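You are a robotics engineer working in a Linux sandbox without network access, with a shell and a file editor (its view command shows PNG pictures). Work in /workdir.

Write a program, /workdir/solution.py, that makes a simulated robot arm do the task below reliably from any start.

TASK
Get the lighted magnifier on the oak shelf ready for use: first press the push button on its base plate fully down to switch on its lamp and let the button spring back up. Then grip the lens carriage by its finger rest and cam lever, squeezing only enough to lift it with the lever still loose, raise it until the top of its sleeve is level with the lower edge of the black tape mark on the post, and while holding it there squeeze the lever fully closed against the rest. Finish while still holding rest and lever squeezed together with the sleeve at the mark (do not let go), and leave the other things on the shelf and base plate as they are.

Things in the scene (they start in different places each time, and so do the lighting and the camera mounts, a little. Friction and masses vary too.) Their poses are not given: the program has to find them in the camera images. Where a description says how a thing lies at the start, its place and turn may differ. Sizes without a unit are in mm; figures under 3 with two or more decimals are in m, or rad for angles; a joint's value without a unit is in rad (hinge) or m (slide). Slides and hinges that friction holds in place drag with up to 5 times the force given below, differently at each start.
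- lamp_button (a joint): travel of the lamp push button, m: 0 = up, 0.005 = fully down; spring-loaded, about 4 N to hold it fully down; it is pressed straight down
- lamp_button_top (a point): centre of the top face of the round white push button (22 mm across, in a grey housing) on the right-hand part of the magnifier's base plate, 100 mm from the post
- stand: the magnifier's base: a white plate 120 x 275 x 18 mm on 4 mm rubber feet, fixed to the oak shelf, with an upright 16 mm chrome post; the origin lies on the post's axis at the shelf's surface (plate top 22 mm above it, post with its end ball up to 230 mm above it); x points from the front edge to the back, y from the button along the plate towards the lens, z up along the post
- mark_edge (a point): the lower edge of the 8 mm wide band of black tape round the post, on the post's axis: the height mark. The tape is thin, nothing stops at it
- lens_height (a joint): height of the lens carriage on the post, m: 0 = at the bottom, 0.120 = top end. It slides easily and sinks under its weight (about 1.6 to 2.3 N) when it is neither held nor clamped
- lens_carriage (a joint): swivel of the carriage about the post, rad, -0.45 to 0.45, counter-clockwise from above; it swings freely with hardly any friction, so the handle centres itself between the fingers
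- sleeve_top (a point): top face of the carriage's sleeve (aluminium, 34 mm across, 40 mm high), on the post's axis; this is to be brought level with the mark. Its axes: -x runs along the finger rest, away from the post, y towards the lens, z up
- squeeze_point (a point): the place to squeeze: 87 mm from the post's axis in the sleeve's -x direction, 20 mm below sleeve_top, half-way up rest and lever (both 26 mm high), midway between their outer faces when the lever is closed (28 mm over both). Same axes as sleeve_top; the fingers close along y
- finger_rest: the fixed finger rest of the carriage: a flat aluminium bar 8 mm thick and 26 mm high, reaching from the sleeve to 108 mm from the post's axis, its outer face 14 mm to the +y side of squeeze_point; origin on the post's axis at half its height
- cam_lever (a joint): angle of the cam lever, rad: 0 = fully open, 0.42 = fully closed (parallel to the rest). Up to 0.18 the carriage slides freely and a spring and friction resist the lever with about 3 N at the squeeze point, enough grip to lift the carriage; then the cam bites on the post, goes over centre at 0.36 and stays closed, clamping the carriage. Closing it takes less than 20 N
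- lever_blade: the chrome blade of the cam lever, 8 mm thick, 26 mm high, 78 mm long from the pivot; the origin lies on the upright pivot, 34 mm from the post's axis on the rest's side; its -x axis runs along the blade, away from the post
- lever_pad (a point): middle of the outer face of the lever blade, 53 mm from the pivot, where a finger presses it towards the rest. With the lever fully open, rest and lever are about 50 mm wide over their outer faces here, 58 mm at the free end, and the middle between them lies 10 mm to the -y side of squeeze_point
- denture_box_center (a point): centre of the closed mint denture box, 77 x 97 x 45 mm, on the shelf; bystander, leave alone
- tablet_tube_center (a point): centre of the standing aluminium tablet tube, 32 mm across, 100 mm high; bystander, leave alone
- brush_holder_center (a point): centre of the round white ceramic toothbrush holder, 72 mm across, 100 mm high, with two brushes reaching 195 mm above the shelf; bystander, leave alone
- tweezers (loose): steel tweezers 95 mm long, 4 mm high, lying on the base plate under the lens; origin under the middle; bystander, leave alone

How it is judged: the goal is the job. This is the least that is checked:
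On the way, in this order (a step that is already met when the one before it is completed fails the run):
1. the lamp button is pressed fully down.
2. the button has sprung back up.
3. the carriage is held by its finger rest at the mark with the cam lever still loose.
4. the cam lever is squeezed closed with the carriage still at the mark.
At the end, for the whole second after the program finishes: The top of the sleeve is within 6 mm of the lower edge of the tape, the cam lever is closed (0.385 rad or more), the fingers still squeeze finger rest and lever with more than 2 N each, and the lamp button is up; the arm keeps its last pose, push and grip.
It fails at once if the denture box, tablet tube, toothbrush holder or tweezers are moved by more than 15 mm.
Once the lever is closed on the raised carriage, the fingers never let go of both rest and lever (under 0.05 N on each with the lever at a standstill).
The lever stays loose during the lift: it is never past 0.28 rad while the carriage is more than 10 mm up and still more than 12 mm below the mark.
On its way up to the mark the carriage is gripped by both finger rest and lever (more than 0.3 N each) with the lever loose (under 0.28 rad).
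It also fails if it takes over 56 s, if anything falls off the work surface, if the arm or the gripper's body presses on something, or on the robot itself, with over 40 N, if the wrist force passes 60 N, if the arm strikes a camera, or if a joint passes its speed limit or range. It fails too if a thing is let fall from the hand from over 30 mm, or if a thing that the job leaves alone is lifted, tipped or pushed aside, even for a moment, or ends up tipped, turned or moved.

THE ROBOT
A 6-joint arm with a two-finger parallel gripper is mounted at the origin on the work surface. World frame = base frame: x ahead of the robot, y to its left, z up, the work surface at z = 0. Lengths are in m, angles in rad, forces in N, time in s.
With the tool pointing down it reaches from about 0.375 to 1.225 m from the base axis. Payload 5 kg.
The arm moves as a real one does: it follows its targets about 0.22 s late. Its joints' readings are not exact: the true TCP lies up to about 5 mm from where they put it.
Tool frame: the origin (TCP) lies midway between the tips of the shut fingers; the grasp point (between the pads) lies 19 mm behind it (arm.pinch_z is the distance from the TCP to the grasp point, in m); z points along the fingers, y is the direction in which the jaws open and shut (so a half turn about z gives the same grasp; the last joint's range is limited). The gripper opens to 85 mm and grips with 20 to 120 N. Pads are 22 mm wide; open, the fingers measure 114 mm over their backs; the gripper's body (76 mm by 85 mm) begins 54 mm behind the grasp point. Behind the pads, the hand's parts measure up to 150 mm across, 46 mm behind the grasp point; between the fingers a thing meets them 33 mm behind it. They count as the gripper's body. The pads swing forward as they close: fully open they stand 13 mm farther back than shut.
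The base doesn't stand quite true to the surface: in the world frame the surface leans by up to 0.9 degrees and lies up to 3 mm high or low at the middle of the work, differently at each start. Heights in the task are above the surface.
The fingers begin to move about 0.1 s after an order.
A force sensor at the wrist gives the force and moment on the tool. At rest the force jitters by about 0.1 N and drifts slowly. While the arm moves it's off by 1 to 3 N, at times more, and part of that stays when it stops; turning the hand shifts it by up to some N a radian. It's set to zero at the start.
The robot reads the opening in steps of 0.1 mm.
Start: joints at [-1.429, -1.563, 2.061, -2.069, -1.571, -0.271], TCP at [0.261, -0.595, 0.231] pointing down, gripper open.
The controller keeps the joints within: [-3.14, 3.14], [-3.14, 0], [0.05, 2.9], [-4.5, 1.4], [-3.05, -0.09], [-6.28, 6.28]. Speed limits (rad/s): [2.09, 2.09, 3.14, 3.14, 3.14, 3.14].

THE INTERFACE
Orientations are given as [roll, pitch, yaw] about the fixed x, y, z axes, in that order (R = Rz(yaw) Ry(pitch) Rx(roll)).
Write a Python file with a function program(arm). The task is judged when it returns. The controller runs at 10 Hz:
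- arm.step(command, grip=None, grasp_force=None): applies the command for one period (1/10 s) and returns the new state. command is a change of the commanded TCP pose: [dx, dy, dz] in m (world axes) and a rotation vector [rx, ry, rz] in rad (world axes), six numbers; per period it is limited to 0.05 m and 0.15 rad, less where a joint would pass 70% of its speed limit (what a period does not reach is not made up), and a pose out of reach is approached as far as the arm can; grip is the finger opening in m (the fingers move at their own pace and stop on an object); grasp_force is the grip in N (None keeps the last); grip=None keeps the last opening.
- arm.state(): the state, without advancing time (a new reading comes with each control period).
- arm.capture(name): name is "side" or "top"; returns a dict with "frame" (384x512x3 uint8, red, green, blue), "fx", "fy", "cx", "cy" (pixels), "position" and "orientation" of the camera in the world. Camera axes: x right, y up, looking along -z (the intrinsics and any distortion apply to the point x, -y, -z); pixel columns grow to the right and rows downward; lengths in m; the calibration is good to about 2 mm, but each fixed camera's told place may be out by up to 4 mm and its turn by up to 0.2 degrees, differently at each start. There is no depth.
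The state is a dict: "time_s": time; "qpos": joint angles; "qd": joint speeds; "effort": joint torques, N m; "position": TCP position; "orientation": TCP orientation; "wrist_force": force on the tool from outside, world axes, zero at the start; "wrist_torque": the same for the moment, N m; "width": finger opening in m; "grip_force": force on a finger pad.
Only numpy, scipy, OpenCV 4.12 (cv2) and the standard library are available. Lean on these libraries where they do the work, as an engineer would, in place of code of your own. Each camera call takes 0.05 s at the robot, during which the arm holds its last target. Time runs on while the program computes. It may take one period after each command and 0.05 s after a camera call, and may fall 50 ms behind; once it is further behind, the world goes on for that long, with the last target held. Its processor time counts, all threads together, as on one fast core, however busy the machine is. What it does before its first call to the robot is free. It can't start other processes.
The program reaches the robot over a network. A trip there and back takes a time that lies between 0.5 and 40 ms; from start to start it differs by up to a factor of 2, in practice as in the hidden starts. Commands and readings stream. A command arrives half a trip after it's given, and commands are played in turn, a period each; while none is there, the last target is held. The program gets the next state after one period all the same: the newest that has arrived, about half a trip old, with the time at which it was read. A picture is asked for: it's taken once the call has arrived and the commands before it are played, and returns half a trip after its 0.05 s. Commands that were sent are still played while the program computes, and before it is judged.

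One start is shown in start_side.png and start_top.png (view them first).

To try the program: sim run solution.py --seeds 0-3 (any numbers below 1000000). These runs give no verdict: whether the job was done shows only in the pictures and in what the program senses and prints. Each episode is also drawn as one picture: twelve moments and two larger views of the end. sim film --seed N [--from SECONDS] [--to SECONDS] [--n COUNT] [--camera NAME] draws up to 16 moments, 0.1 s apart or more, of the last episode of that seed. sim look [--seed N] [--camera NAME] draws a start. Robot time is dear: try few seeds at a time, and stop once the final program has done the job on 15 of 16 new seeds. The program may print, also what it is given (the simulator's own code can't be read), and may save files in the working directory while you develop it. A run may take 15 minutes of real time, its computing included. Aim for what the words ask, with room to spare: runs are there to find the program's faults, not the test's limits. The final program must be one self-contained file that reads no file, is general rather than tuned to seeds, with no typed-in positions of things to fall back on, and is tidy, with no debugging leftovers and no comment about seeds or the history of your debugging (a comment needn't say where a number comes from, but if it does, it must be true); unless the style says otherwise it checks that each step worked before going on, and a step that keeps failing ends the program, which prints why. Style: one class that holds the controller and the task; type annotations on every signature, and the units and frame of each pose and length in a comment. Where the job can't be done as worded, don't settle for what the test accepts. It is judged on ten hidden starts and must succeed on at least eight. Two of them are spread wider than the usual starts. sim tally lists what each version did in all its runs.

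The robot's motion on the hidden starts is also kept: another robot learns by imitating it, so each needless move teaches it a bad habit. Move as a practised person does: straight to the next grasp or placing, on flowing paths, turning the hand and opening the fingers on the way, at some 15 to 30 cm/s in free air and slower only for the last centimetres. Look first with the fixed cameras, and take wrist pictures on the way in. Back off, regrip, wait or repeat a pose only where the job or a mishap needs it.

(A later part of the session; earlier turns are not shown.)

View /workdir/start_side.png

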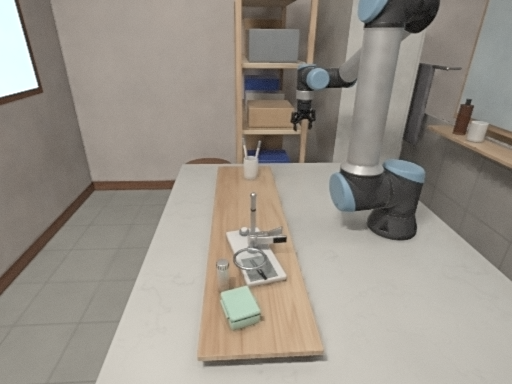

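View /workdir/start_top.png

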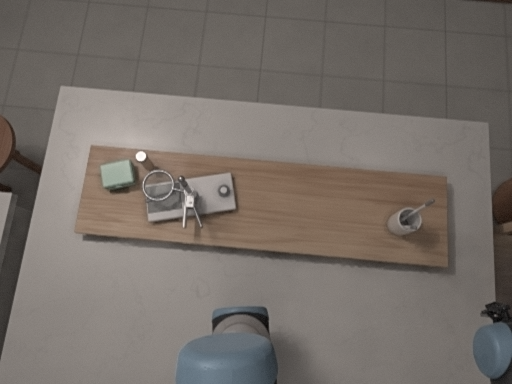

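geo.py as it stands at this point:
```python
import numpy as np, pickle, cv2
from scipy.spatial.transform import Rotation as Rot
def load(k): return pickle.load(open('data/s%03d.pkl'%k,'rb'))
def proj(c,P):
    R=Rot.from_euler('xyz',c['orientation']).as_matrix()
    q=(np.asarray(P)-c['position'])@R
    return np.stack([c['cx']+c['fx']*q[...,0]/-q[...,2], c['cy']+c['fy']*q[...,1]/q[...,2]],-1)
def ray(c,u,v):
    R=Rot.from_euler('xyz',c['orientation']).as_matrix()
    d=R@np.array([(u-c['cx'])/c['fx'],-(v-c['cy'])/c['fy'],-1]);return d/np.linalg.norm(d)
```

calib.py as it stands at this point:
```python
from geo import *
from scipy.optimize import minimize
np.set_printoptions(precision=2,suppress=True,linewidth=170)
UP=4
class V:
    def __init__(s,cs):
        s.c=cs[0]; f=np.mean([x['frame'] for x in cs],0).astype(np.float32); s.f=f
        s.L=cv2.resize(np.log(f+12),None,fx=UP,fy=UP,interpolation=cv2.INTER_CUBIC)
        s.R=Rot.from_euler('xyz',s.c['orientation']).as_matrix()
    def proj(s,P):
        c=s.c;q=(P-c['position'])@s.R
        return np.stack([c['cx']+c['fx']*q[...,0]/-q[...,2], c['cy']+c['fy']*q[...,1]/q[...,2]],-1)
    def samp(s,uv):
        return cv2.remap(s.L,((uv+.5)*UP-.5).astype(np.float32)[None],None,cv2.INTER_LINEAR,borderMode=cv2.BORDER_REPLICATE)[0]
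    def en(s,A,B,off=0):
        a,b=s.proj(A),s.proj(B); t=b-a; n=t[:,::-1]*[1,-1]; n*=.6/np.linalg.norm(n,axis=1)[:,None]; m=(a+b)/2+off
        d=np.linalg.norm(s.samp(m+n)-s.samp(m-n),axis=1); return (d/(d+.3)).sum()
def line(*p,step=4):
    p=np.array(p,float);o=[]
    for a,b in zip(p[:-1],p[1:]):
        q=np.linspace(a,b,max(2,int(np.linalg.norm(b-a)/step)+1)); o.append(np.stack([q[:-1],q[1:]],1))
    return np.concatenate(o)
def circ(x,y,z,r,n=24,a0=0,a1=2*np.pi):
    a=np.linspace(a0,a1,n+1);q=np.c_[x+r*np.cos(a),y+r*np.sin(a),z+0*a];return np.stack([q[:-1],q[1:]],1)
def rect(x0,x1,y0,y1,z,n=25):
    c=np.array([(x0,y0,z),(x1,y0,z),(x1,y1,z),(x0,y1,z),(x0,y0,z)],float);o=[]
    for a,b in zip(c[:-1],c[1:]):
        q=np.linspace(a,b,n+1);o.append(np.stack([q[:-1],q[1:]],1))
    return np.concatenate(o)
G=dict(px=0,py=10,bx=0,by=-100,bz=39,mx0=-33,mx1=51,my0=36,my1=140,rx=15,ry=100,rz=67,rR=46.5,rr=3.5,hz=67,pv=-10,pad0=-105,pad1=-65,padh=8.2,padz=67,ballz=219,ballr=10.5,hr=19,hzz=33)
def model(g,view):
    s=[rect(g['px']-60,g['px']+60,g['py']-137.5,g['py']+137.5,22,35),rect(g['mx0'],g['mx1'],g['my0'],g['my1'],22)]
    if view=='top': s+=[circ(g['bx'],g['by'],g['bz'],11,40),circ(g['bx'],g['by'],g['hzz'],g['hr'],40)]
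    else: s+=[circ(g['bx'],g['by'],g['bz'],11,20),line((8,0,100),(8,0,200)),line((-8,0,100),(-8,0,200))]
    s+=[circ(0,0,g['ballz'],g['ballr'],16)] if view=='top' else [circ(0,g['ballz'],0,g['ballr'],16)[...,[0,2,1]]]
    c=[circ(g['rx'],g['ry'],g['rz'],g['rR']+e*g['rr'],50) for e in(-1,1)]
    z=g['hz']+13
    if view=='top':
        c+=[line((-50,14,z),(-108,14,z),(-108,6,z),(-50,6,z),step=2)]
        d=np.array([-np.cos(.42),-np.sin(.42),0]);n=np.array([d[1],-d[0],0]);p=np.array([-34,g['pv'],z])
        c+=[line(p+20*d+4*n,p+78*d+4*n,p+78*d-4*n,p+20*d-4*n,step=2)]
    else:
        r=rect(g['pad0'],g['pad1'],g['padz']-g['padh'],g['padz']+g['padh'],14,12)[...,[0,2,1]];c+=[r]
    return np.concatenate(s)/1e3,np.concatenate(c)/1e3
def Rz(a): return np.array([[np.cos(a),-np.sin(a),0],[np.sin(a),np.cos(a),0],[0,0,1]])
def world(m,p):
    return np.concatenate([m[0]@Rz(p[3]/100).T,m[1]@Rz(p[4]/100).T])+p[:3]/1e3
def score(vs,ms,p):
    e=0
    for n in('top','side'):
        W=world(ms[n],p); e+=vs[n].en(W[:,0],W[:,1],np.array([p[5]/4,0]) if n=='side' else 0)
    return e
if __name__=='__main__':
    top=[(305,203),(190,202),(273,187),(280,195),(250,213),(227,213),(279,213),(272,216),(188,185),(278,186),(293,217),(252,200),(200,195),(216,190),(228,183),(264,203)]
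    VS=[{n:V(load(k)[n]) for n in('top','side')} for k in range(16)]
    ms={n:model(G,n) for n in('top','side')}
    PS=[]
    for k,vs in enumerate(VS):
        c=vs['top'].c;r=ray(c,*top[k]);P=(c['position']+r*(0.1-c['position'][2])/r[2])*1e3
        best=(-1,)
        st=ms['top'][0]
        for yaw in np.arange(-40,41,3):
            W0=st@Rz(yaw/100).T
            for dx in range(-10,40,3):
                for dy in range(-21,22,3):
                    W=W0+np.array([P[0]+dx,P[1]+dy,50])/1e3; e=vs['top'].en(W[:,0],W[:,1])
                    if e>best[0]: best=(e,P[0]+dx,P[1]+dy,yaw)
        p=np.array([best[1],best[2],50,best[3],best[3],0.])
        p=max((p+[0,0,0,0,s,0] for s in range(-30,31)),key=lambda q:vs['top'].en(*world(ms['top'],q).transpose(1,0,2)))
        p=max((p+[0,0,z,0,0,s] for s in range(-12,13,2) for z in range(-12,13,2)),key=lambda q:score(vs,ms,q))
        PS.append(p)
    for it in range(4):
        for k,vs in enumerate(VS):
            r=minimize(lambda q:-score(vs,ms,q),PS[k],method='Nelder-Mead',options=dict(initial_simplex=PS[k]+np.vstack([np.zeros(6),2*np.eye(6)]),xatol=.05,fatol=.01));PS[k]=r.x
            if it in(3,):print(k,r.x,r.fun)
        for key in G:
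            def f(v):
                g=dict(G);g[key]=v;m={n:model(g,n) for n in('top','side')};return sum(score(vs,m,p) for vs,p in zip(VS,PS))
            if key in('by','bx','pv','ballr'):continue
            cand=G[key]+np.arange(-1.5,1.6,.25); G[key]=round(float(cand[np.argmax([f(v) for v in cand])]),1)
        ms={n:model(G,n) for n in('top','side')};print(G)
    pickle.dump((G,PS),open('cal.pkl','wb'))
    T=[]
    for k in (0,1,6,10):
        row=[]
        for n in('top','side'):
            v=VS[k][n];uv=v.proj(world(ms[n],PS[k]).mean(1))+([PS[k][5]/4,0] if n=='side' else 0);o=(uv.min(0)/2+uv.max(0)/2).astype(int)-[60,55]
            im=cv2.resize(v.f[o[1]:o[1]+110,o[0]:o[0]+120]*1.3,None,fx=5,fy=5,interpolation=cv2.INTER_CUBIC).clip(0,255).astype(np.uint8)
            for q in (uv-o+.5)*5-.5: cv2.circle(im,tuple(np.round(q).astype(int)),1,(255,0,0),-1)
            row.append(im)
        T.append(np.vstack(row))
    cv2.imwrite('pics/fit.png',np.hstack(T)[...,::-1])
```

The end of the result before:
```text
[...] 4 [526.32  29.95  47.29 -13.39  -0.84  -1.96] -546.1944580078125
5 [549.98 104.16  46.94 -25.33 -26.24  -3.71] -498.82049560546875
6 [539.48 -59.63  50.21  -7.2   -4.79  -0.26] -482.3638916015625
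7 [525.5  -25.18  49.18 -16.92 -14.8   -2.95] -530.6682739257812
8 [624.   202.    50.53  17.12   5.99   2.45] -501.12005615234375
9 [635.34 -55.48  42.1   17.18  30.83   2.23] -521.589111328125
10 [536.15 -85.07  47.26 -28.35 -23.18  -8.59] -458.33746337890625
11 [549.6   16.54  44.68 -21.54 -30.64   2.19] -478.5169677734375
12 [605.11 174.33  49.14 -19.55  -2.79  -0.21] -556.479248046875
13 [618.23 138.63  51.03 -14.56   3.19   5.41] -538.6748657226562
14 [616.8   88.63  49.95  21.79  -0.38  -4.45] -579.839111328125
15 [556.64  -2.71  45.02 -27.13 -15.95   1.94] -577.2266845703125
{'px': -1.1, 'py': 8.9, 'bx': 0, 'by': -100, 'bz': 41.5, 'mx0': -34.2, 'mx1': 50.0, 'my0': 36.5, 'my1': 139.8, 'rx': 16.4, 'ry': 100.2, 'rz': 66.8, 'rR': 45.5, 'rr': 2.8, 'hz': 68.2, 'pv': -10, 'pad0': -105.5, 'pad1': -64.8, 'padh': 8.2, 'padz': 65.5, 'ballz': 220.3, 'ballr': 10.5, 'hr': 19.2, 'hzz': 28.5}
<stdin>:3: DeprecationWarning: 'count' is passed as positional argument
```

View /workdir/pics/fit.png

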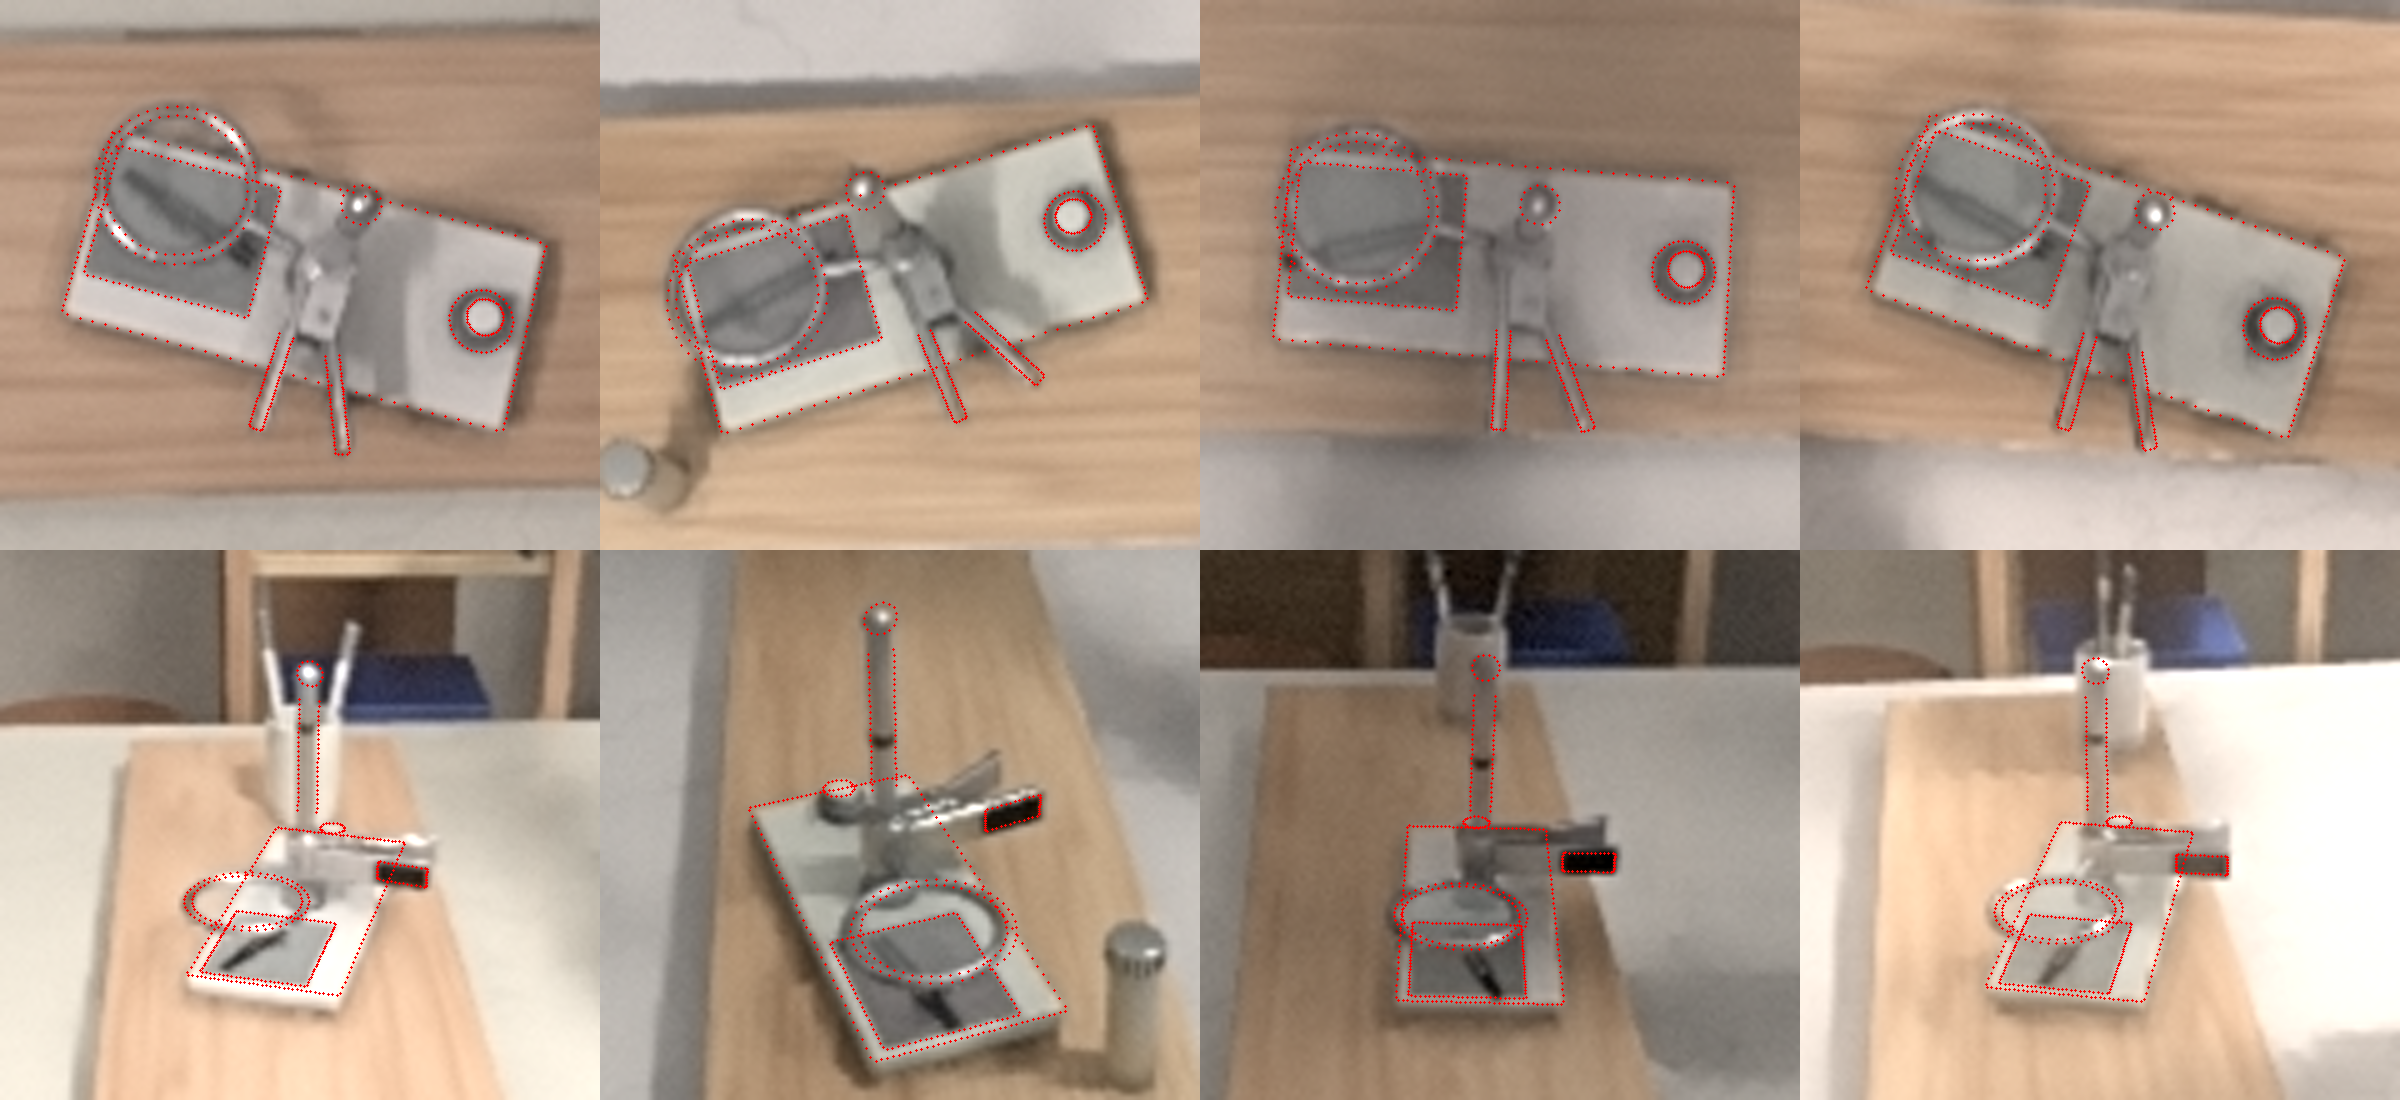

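```bash
cd /workdir; cat > avg.py <<'E'
from calib import *
G,PS=pickle.load(open('cal.pkl','rb'))
VS=[{n:V(load(k)[n]) for n in('top','side')} for k in range(16)]
def av(n,P,idx):
    o=0
    for vs,p in zip(VS,PS):
        W=P/1e3@Rz(p[idx]/100).T+p[:3]/1e3; uv=vs[n].proj(W)+([p[5]/4,0] if n=='side' else 0)
        im=cv2.remap(vs[n].f,uv.astype(np.float32),None,cv2.INTER_CUBIC);o=o+im/im.mean()
    return (o/o.max()*255).clip(0,255).astype(np.uint8)
def grid(im):
    for i in range(0,im.shape[0],50): im[i,::4]=(255,0,0)
    for i in range(0,im.shape[1],50): im[::4,i]=(255,0,0)
    return im
X,Y=np.meshgrid(np.arange(80,-120,-.2),np.arange(160,-40,-.2),indexing='ij')
a=grid(av('top',np.stack([X,Y,np.where(Y>40,66,79)],-1),4))
Z,X=np.meshgrid(np.arange(240,40,-.2),np.arange(40,-160,-.2),indexing='ij')
b=grid(av('side',np.stack([X,np.where(X<-20,14,0),Z],-1),4))
cv2.imwrite('pics/avg.png',np.hstack([a,b])[...,::-1])
E
python3 avg.py
```

View /workdir/pics/avg.png

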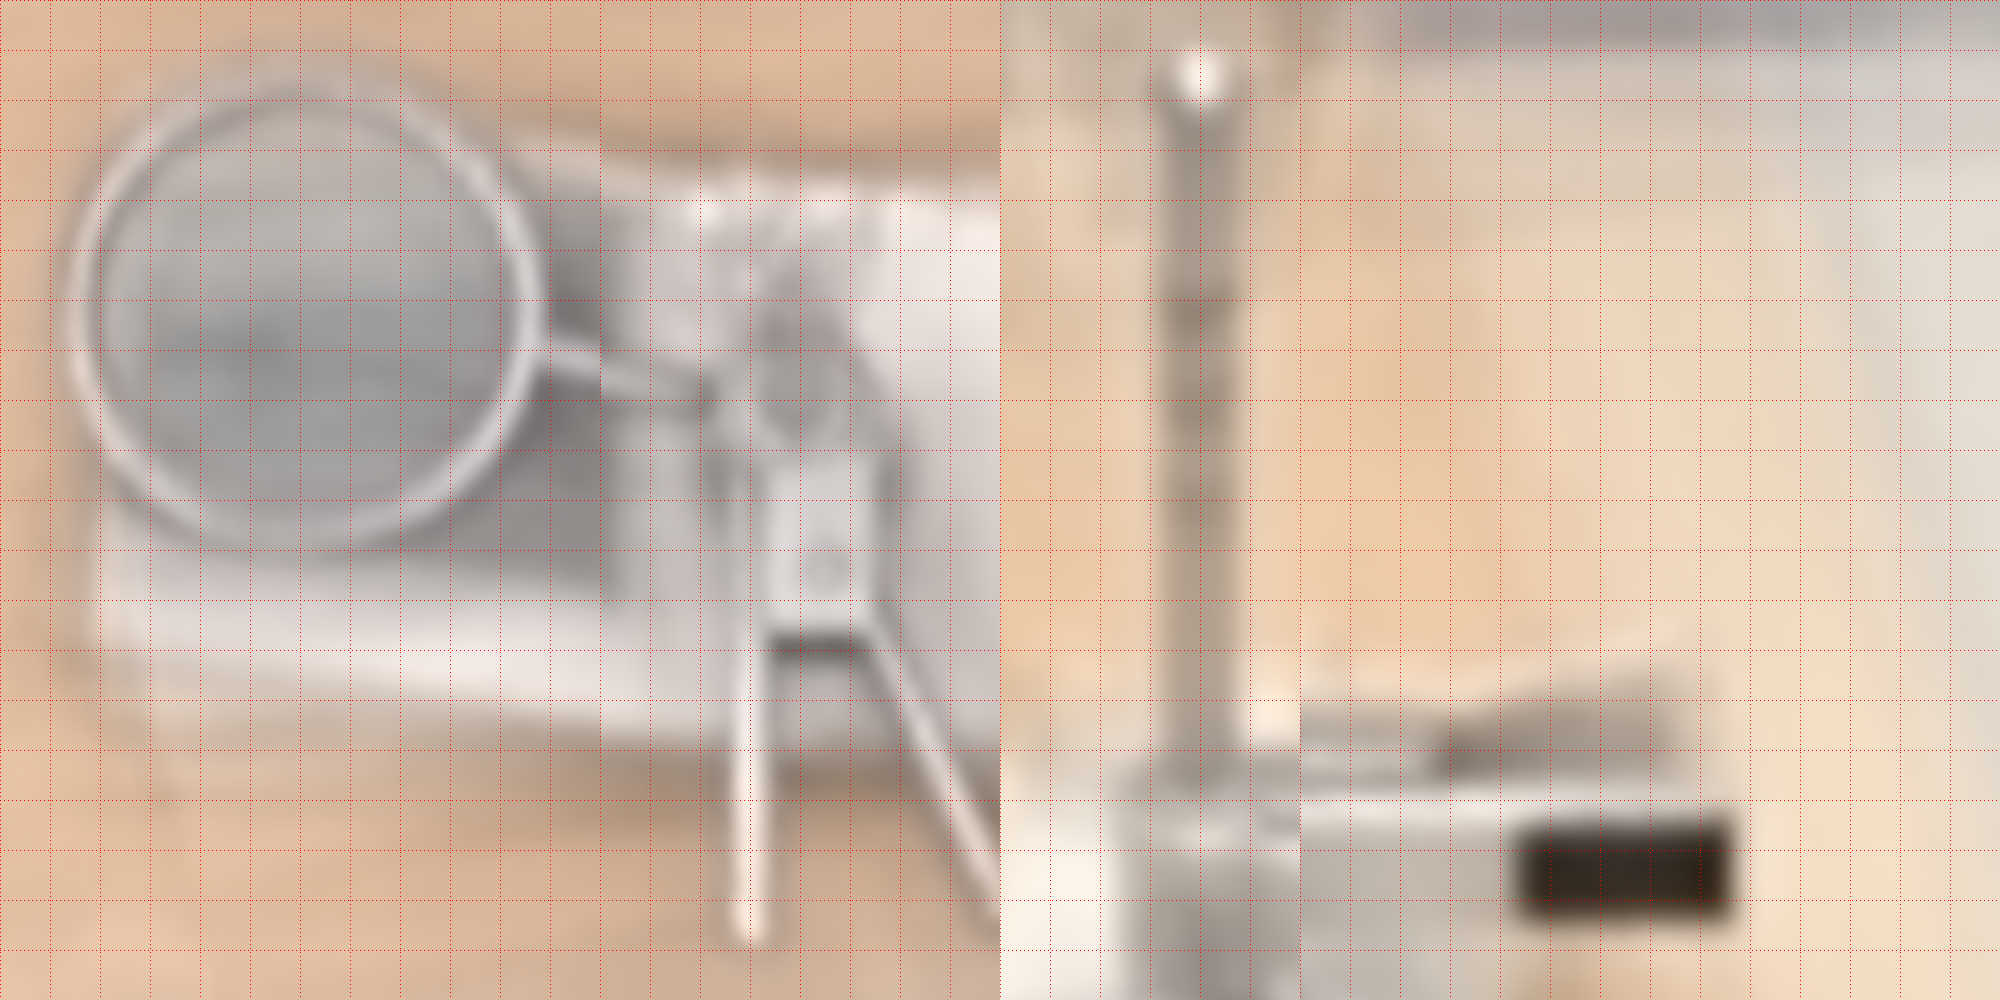

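```bash
cd /workdir; cat > solution.py <<'E'
"""Switch on the magnifier's lamp, raise its lens carriage to the tape mark and clamp it.

Lengths are in m, angles in rad, forces in N, times in s. Frames:
  world:    the robot's base frame, z up.
  stand:    origin on the post's axis at the shelf's surface, y from the button to the lens, z up.
  carriage: the stand frame swivelled about the post so that -x runs along the finger rest;
            heights in it are those of the carriage at the bottom of its travel.
The hand always points down, so a hand pose is [x, y, z, yaw]: the TCP in the world frame and
the turn about world z, with the jaws closing along world y at yaw 0.
"""
from typing import Any, Callable

import cv2
import numpy as np
from scipy.ndimage import gaussian_filter1d, maximum_filter
from scipy.optimize import minimize
from scipy.spatial.transform import Rotation

Array = np.ndarray
View = dict[str, Any]  # a capture, plus "image" (float RGB) and "axes" (camera to world)


class MagnifierTask:
    """Finds the magnifier with the fixed cameras and drives the arm through the job."""

    PERIOD = 0.1  # s

    # The magnifier, m. What the task does not state was measured in camera pictures.
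    BUTTON = np.array([0.0, -0.100, 0.041])  # centre of the button's top, stand frame
    BUTTON_RADIUS, HOUSING_RADIUS, BUTTON_TRAVEL = 0.011, 0.019, 0.005
    PLATE = (-0.060, 0.060, -0.128, 0.147)  # x and y ranges, stand frame
    MAT = (-0.034, 0.050, 0.0365, 0.140)  # grey mat on the plate, x and y ranges, stand frame
    PLATE_TOP, POST_RADIUS, BALL_CENTRE, TAPE_WIDTH = 0.022, 0.008, 0.220, 0.008  # stand frame
    SQUEEZE = np.array([-0.087, 0.0, 0.066])  # squeeze point, carriage frame
    SLEEVE_TOP = 0.086  # carriage frame
    LENS, LENS_RADIUS = np.array([0.0185, 0.099, 0.066]), 0.0455  # lens ring, carriage frame
    REST_FACE = 0.014  # y of the rest's outer face, carriage frame
    BLADE_ROOT = np.array([-0.034, -0.010])  # x, y where the blade's centre line meets its pivot
    LEVER_CLOSED = 0.42  # rad

    def __init__(self, arm: Any) -> None:
        self.arm = arm
        self.outlines = {name: self.outline(name) for name in ("top", "side")}

    # ------------------------------------------------------------------ geometry

    @staticmethod
    def turned(points: Array, yaw: float) -> Array:
        """Points (..., 3) in m, turned about z by yaw."""
        c, s = np.cos(yaw), np.sin(yaw)
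        return points @ np.array([[c, s, 0.0], [-s, c, 0.0], [0.0, 0.0, 1.0]])

    @staticmethod
    def polyline(corners: Any, step: float = 0.004) -> Array:
        """Pieces (n, 2, 3), about step m long, of the line through corners (m, any frame)."""
        corners = np.asarray(corners, float)
        points = [np.linspace(a, b, max(1, round(np.linalg.norm(b - a) / step)), endpoint=False)
                  for a, b in zip(corners[:-1], corners[1:])]
        points = np.concatenate(points + [corners[-1:]])
        return np.stack([points[:-1], points[1:]], axis=1)

    @classmethod
    def circle(cls, centre: Any, radius: float, count: int) -> Array:
        """Pieces (count, 2, 3) of a level circle, in m in the frame of its centre."""
        a = np.linspace(0.0, 2 * np.pi, count + 1)
        return cls.polyline(np.asarray(centre) + radius * np.c_[np.cos(a), np.sin(a), 0 * a], 1.0)

    @classmethod
    def outline(cls, camera: str) -> tuple[Array, Array]:
        """Edges that a camera sees, in m: the stand's (stand frame), the carriage's (its frame)."""
        z = cls.PLATE_TOP
        stand = [cls.polyline([(x0, y0, z), (x1, y0, z), (x1, y1, z), (x0, y1, z), (x0, y0, z)], 0.005)
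                 for x0, x1, y0, y1 in (cls.PLATE, cls.MAT)]
        carriage = [cls.circle(cls.LENS, cls.LENS_RADIUS + d, 44) for d in (-0.003, 0.003)]
        if camera == "top":
            stand += [cls.circle(cls.BUTTON, cls.BUTTON_RADIUS, 40),
                      cls.circle(cls.BUTTON - [0, 0, 0.011], cls.HOUSING_RADIUS, 40),
                      cls.circle([0, 0, cls.BALL_CENTRE], 0.0105, 16)]
            z = cls.SQUEEZE[2] + 0.013
            bar = np.array([(-0.018, 0.004, z), (-0.074, 0.004, z), (-0.074, -0.004, z), (-0.018, -0.004, z)])
            blade = cls.turned(bar - [0.004, 0, 0], cls.LEVER_CLOSED) + [*cls.BLADE_ROOT, 0]
            carriage += [cls.polyline(bar + [-0.034, 0.010, 0], 0.002), cls.polyline(blade, 0.002)]
        else:
            stand += [cls.polyline([(x, 0, 0.10), (x, 0, 0.20)]) for x in (-cls.POST_RADIUS, cls.POST_RADIUS)]
            black_pad = [(-0.085 + dx, cls.REST_FACE, cls.SQUEEZE[2] + dz) for dx, dz in
                         np.array([(-1, -1), (1, -1), (1, 1), (-1, 1), (-1, -1)]) * [0.0215, 0.010]]
            carriage += [cls.polyline(black_pad, 0.0015)]
        return np.concatenate(stand), np.concatenate(carriage)

    # ------------------------------------------------------------------ cameras

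    def look(self, camera: str, frames: int = 1) -> View:
        """The mean of a few pictures from a camera."""
        shots = [self.arm.capture(camera) for _ in range(frames)]
        view = dict(shots[0])
        view["image"] = np.mean([shot["frame"] for shot in shots], axis=0, dtype=np.float32)
        view["axes"] = Rotation.from_euler("xyz", view["orientation"]).as_matrix()
        return view

    @staticmethod
    def project(view: View, points: Array) -> Array:
        """Pixels (..., 2) of world points (..., 3) in m."""
        q = (points - view["position"]) @ view["axes"]
        return q[..., :2] / q[..., 2:] * [-view["fx"], view["fy"]] + [view["cx"], view["cy"]]

    @staticmethod
    def at_height(view: View, pixel: Any, z: float) -> Array:
        """The world point, m, at world height z on a pixel's ray."""
        ray = view["axes"] @ [(pixel[0] - view["cx"]) / view["fx"], (view["cy"] - pixel[1]) / view["fy"], -1.0]
        return view["position"] + ray * (z - view["position"][2]) / ray[2]

    @staticmethod
    def sample(view: View, pixels: Array) -> Array:
        """Colours (..., 3) at pixels (..., n, 2)."""
        grid = pixels.astype(np.float32).reshape(-1, pixels.shape[-2], 2)
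        colours = cv2.remap(view["image"], grid, None, cv2.INTER_CUBIC, borderMode=cv2.BORDER_REPLICATE)
        return colours.reshape(*pixels.shape[:-1], 3)

    @classmethod
    def edge_score(cls, view: View, pieces: Array, shift: float = 0.0, reach: float = 0.7) -> Array:
        """Mean contrast (0..1) across edge pieces (..., n, 2, 3), world frame, m.

        The pieces are moved right by shift pixels and sampled reach pixels to either side.
        """
        ends = cls.project(view, pieces)
        a, b = ends[..., 0, :], ends[..., 1, :]
        normal = (b - a)[..., ::-1] * [1.0, -1.0]
        normal *= reach / (np.hypot(normal[..., :1], normal[..., 1:]) + 1e-9)
        middle = (a + b) / 2 + [shift, 0.0]
        step = cls.sample(view, middle + normal) - cls.sample(view, middle - normal)
        contrast = np.sqrt(np.einsum("...i,...i", step, step))
        return (contrast / (contrast + 0.3 * view["level"])).mean(axis=-1)

    # ------------------------------------------------------------------ perception

    def button_candidates(self, top: View) -> list[Array]:
        """Pixels in the top view that look most like a white disc in a dark ring."""
        metres_per_pixel = top["position"][2] / top["fx"]
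        radius = np.hypot(*np.mgrid[-9:10, -9:10]) * metres_per_pixel
        ring = (radius > 1.1 * self.BUTTON_RADIUS) & (radius < 1.1 * self.HOUSING_RADIUS)
        template = cv2.GaussianBlur(1 - ring.astype(np.float32), (0, 0), 0.7)
        match = cv2.matchTemplate(top["image"].mean(axis=2), template, cv2.TM_CCOEFF_NORMED)
        peaks = np.argwhere((match == maximum_filter(match, 9)) & (match > 0.3))
        peaks = peaks[np.argsort(-match[tuple(peaks.T)])[:3]]
        return [peak[::-1] + 9.0 for peak in peaks]

    def placed(self, camera: str, origin: Array, yaw: float, heading: float) -> Array:
        """The outline in the world frame, m, for the stand's origin and yaw and the carriage's yaw."""
        stand, carriage = self.outlines[camera]
        return np.concatenate([self.turned(stand, yaw), self.turned(carriage, heading)]) + origin

    def locate(self, top: View, side: View) -> bool:
        """Fit the outline to both views; sets the stand's and carriage's poses and the lift."""
        def origin_at(pixel: Array, z: float, yaw: float) -> Array:
            return self.at_height(top, pixel, z + self.BUTTON[2]) - self.turned(self.BUTTON, yaw)

        def set_level(view: View, pixel: Array) -> None:
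            view["level"] = float(cv2.getRectSubPix(view["image"], (41, 41), tuple(map(float, pixel))).mean())

        # The button and the plate's turn about it, from above.
        yaws, guesses = np.arange(-0.9, 0.9, 0.025), []
        for pixel in self.button_candidates(top):
            set_level(top, pixel)
            for z in (0.02, 0.06, 0.10):
                edges = [self.turned(self.outlines["top"][0][::2], a) + origin_at(pixel, z, a) for a in yaws]
                scores = self.edge_score(top, np.array(edges), reach=1.2)
                guesses.append((scores.max(), yaws[scores.argmax()], z, *pixel))
        if not guesses:
            return False
        _, yaw, z, *pixel = max(guesses)
        set_level(top, pixel)
        set_level(side, self.project(side, origin_at(pixel, z, yaw)))

        # The shelf's height, from the side, and the carriage's swivel, from both.
        heights, shifts = np.arange(0.0, 0.12, 0.002), np.arange(-4.0, 4.1, 1.0)
        edges = np.array([self.turned(self.outlines["side"][0][::2], yaw) + origin_at(pixel, z, yaw) for z in heights])
        scores = np.array([self.edge_score(side, edges, shift, reach=1.0) for shift in shifts])
        row, column = np.unravel_index(scores.argmax(), scores.shape)
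        origin, shift = origin_at(pixel, heights[column], yaw), shifts[row]
        headings = yaw + np.arange(-0.46, 0.47, 0.015)
        scores = sum(self.edge_score(view, np.array([self.turned(self.outlines[name][1], a) for a in headings]) + origin,
                                     offset, reach=1.0)
                     for name, view, offset in (("top", top, 0.0), ("side", side, shift)))

        # Everything together. The side view's shift takes up what the cameras disagree by.
        unit = np.array([0.002, 0.002, 0.002, 0.015, 0.025, 0.6])
        start = np.array([*origin, yaw, headings[scores.argmax()], shift]) / unit

        def fit_scores(p: Array) -> tuple[float, float]:
            return (float(self.edge_score(top, self.placed("top", p[:3], p[3], p[4]))),
                    float(self.edge_score(side, self.placed("side", p[:3], p[3], p[4]), p[5])))

        for _ in range(2):
            start = minimize(lambda p: -sum(fit_scores(p * unit)), start, method="Nelder-Mead", options={
                "initial_simplex": start + np.vstack([np.zeros(6), np.eye(6)]), "xatol": 0.1, "fatol": 1e-3}).x
        fit = start * unit
        self.dbg = (fit, fit_scores(fit))
        self.seen_origin, self.yaw, self.heading, self.side_shift = fit[:3], fit[3], fit[4], fit[5]
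        # Both cameras measure along the side view's rows, so their errors there are averaged.
        pixel_size = np.linalg.norm(fit[:3] - side["position"]) / side["fx"]
        self.origin = fit[:3] + 0.5 * self.side_shift * pixel_size * side["axes"][:, 0]
        mark = self.find_mark(side)
        if min(fit_scores(fit)) < 0.25 or mark is None:
            return False
        self.lift = mark - self.SLEEVE_TOP
        return True

    def find_mark(self, side: View) -> float | None:
        """Height of the tape's lower edge, m, stand frame: the darkest band on the post's near side."""
        step = 0.0005
        heights = np.arange(self.SLEEVE_TOP + 0.004, self.BALL_CENTRE + 0.004, step)
        toward = side["position"] - self.seen_origin
        around = np.arctan2(toward[1], toward[0]) + np.linspace(-0.6, 0.6, 5)
        rim = self.POST_RADIUS * np.c_[np.cos(around), np.sin(around), 0 * around]
        points = self.seen_origin + rim + heights[:, None, None] * [0, 0, 1]
        grey = self.sample(side, self.project(side, points) + [self.side_shift, 0]).mean(axis=(1, 2))
        grey = gaussian_filter1d(grey, 0.0015 / step)
        gap = round(1.25 * self.TAPE_WIDTH / step)
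        darkness = 1 - grey[gap:-gap] / np.minimum(grey[:-2 * gap], grey[2 * gap:])
        peak = int(darkness.argmax())
        self.dbg2 = darkness
        if darkness[peak] < 0.12:
            return None
        band = slice(peak, peak + 2 * gap + 1)
        weights = np.clip(np.minimum(grey[band][0], grey[band][-1]) - grey[band], 0, None) ** 2
        return float(np.average(heights[band], weights=weights)) - self.TAPE_WIDTH / 2
E
cat > offl.py <<'E'
import sys,time,glob; from geo import *; from solution import MagnifierTask as M
np.set_printoptions(precision=1,suppress=True,linewidth=170)
cv2.setNumThreads(1)
class A:
    def __init__(s,d,o=0): s.d=d;s.i={'top':o,'side':o}
    def capture(s,n): s.i[n]+=1; return s.d[n][s.i[n]%len(s.d[n])]
T=[]
for k in range(len(glob.glob('data/s*.pkl'))):
    d=load(k);L=[];H=[]
    for o in range(2):
        m=M(A(d,o)); t=time.time(); top,side=m.look('top'),m.look('side',2); ok=m.locate(top,side); t=time.time()-t;L.append(m.lift*1e3);H.append(m.heading*100)
    f,s=m.dbg; dk=m.dbg2.copy();p=dk.argmax();a=dk[p];dk[max(0,p-25):p+25]=0
    print(k,ok,f*[1e3,1e3,1e3,100,100,1],'%.2f %.2f'%s,np.array(L),np.array(H),'dark %.2f %.2f'%(a,dk.max()),'t %.2f'%t, m.others(top) if hasattr(m,'others') else '')
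    row=[]
    for n,v in(('top',top),('side',side)):
        sh=[f[5],0] if n=='side' else 0
        uv=m.project(v,m.placed(n,f[:3],f[3],f[4]).mean(1))+sh;o=(uv.min(0)/2+uv.max(0)/2).astype(int)-[55,48]
        im=cv2.resize(v['image'][o[1]:o[1]+96,o[0]:o[0]+110]*150/v['level'],None,fx=4,fy=4,interpolation=cv2.INTER_CUBIC).clip(0,255).astype(np.uint8)
        for q in (uv[::2]-o+.5)*4-.5: cv2.circle(im,tuple(np.round(q).astype(int)),1,(255,0,0),-1)
        if n=='side':
            for x in(-.014,.014):
                q=(m.project(v,f[:3]+[x,.006,m.lift+m.SLEEVE_TOP+.004])+sh-o+.5)*4-.5;cv2.circle(im,tuple(np.round(q).astype(int)),2,(0,0,255),-1)
        row.append(im)
    T.append(np.vstack(row))
T=T[-12:]
cv2.imwrite('pics/fit.png',np.vstack([np.hstack(T[:6]),np.hstack(T[6:])])[...,::-1])
E
python3 offl.py
```

View /workdir/pics/fit.png

```text
0 True [ 564.9 -144.2   46.5  -29.1  -34.9    1. ] 0.56 0.53 [91.  91.2] [-34.4 -34.9] dark 0.40 0.02 t 0.64 
1 True [604.2 213.6  51.8  26.8  33.5  -2. ] 0.54 0.63 [48.9 49. ] [33.5 33.5] dark 0.54 0.06 t 0.55 
2 True [613.3 -12.5  47.5   4.5   6.4   0.6] 0.53 0.53 [56.2 56.2] [6.3 6.4] dark 0.47 0.01 t 0.59 
3 True [606.7 -71.7  43.2 -24.5  -9.3  -0.1] 0.58 0.55 [79.  78.9] [-9.4 -9.3] dark 0.43 0.07 t 0.54 
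4 True [525.6  30.3  47.7 -13.5   0.2  -0.5] 0.59 0.57 [93.1 93.2] [0.2 0.2] dark 0.42 0.08 t 0.59 
5 True [549.  104.3  47.3 -25.1 -26.3  -1.2] 0.52 0.52 [73.3 73.3] [-26.4 -26.3] dark 0.42 0.01 t 0.58 
6 True [539.  -60.   49.9  -7.5  -4.8   0.1] 0.46 0.57 [55.3 55.3] [-4.8 -4.8] dark 0.57 0.04 t 0.65 
7 True [524.6 -24.8  49.3 -16.6 -14.5  -1.1] 0.54 0.55 [70.8 70.8] [-14.5 -14.5] dark 0.37 0.01 t 0.51 
8 True [623.4 201.6  50.7  17.1   4.9   0.5] 0.48 0.54 [69.9 70. ] [4.8 4.9] dark 0.41 0.02 t 0.75 
9 True [635.4 -55.7  39.2  17.1  31.8   0.6] 0.56 0.53 [69.5 69.5] [32.1 31.8] dark 0.37 0.02 t 0.54 
10 True [535.8 -86.2  45.7 -28.  -24.   -2.3] 0.51 0.44 [77.7 77.7] [-24.1 -24. ] dark 0.38 0.02 t 0.55 
11 True [548.5  16.9  45.9 -21.2 -30.3   0.3] 0.52 0.46 [92.1 92.1] [-30.2 -30.3] dark 0.26 0.04 t 0.51 
12 True [603.3 177.   50.7 -19.4   0.2  -0.6] 0.53 0.59 [87.1 86.9] [0.2 0.2] dark 0.55 0.09 t 0.34 
13 True [617.5 139.3  51.7 -14.5   4.4   1.3] 0.61 0.53 [93.3 91.7] [4.3 4.4] dark 0.50 0.07 t 0.44 
14 True [617.   88.8  50.4  21.9   1.8  -1.2] 0.57 0.60 [73.  73.5] [1.7 1.8] dark 0.44 0.06 t 0.55 
15 True [556.2  -2.   45.5 -27.5 -14.9   0.5] 0.58 0.61 [93.4 92.7] [-14.9 -14.9] dark 0.55 0.00 t 0.49
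```

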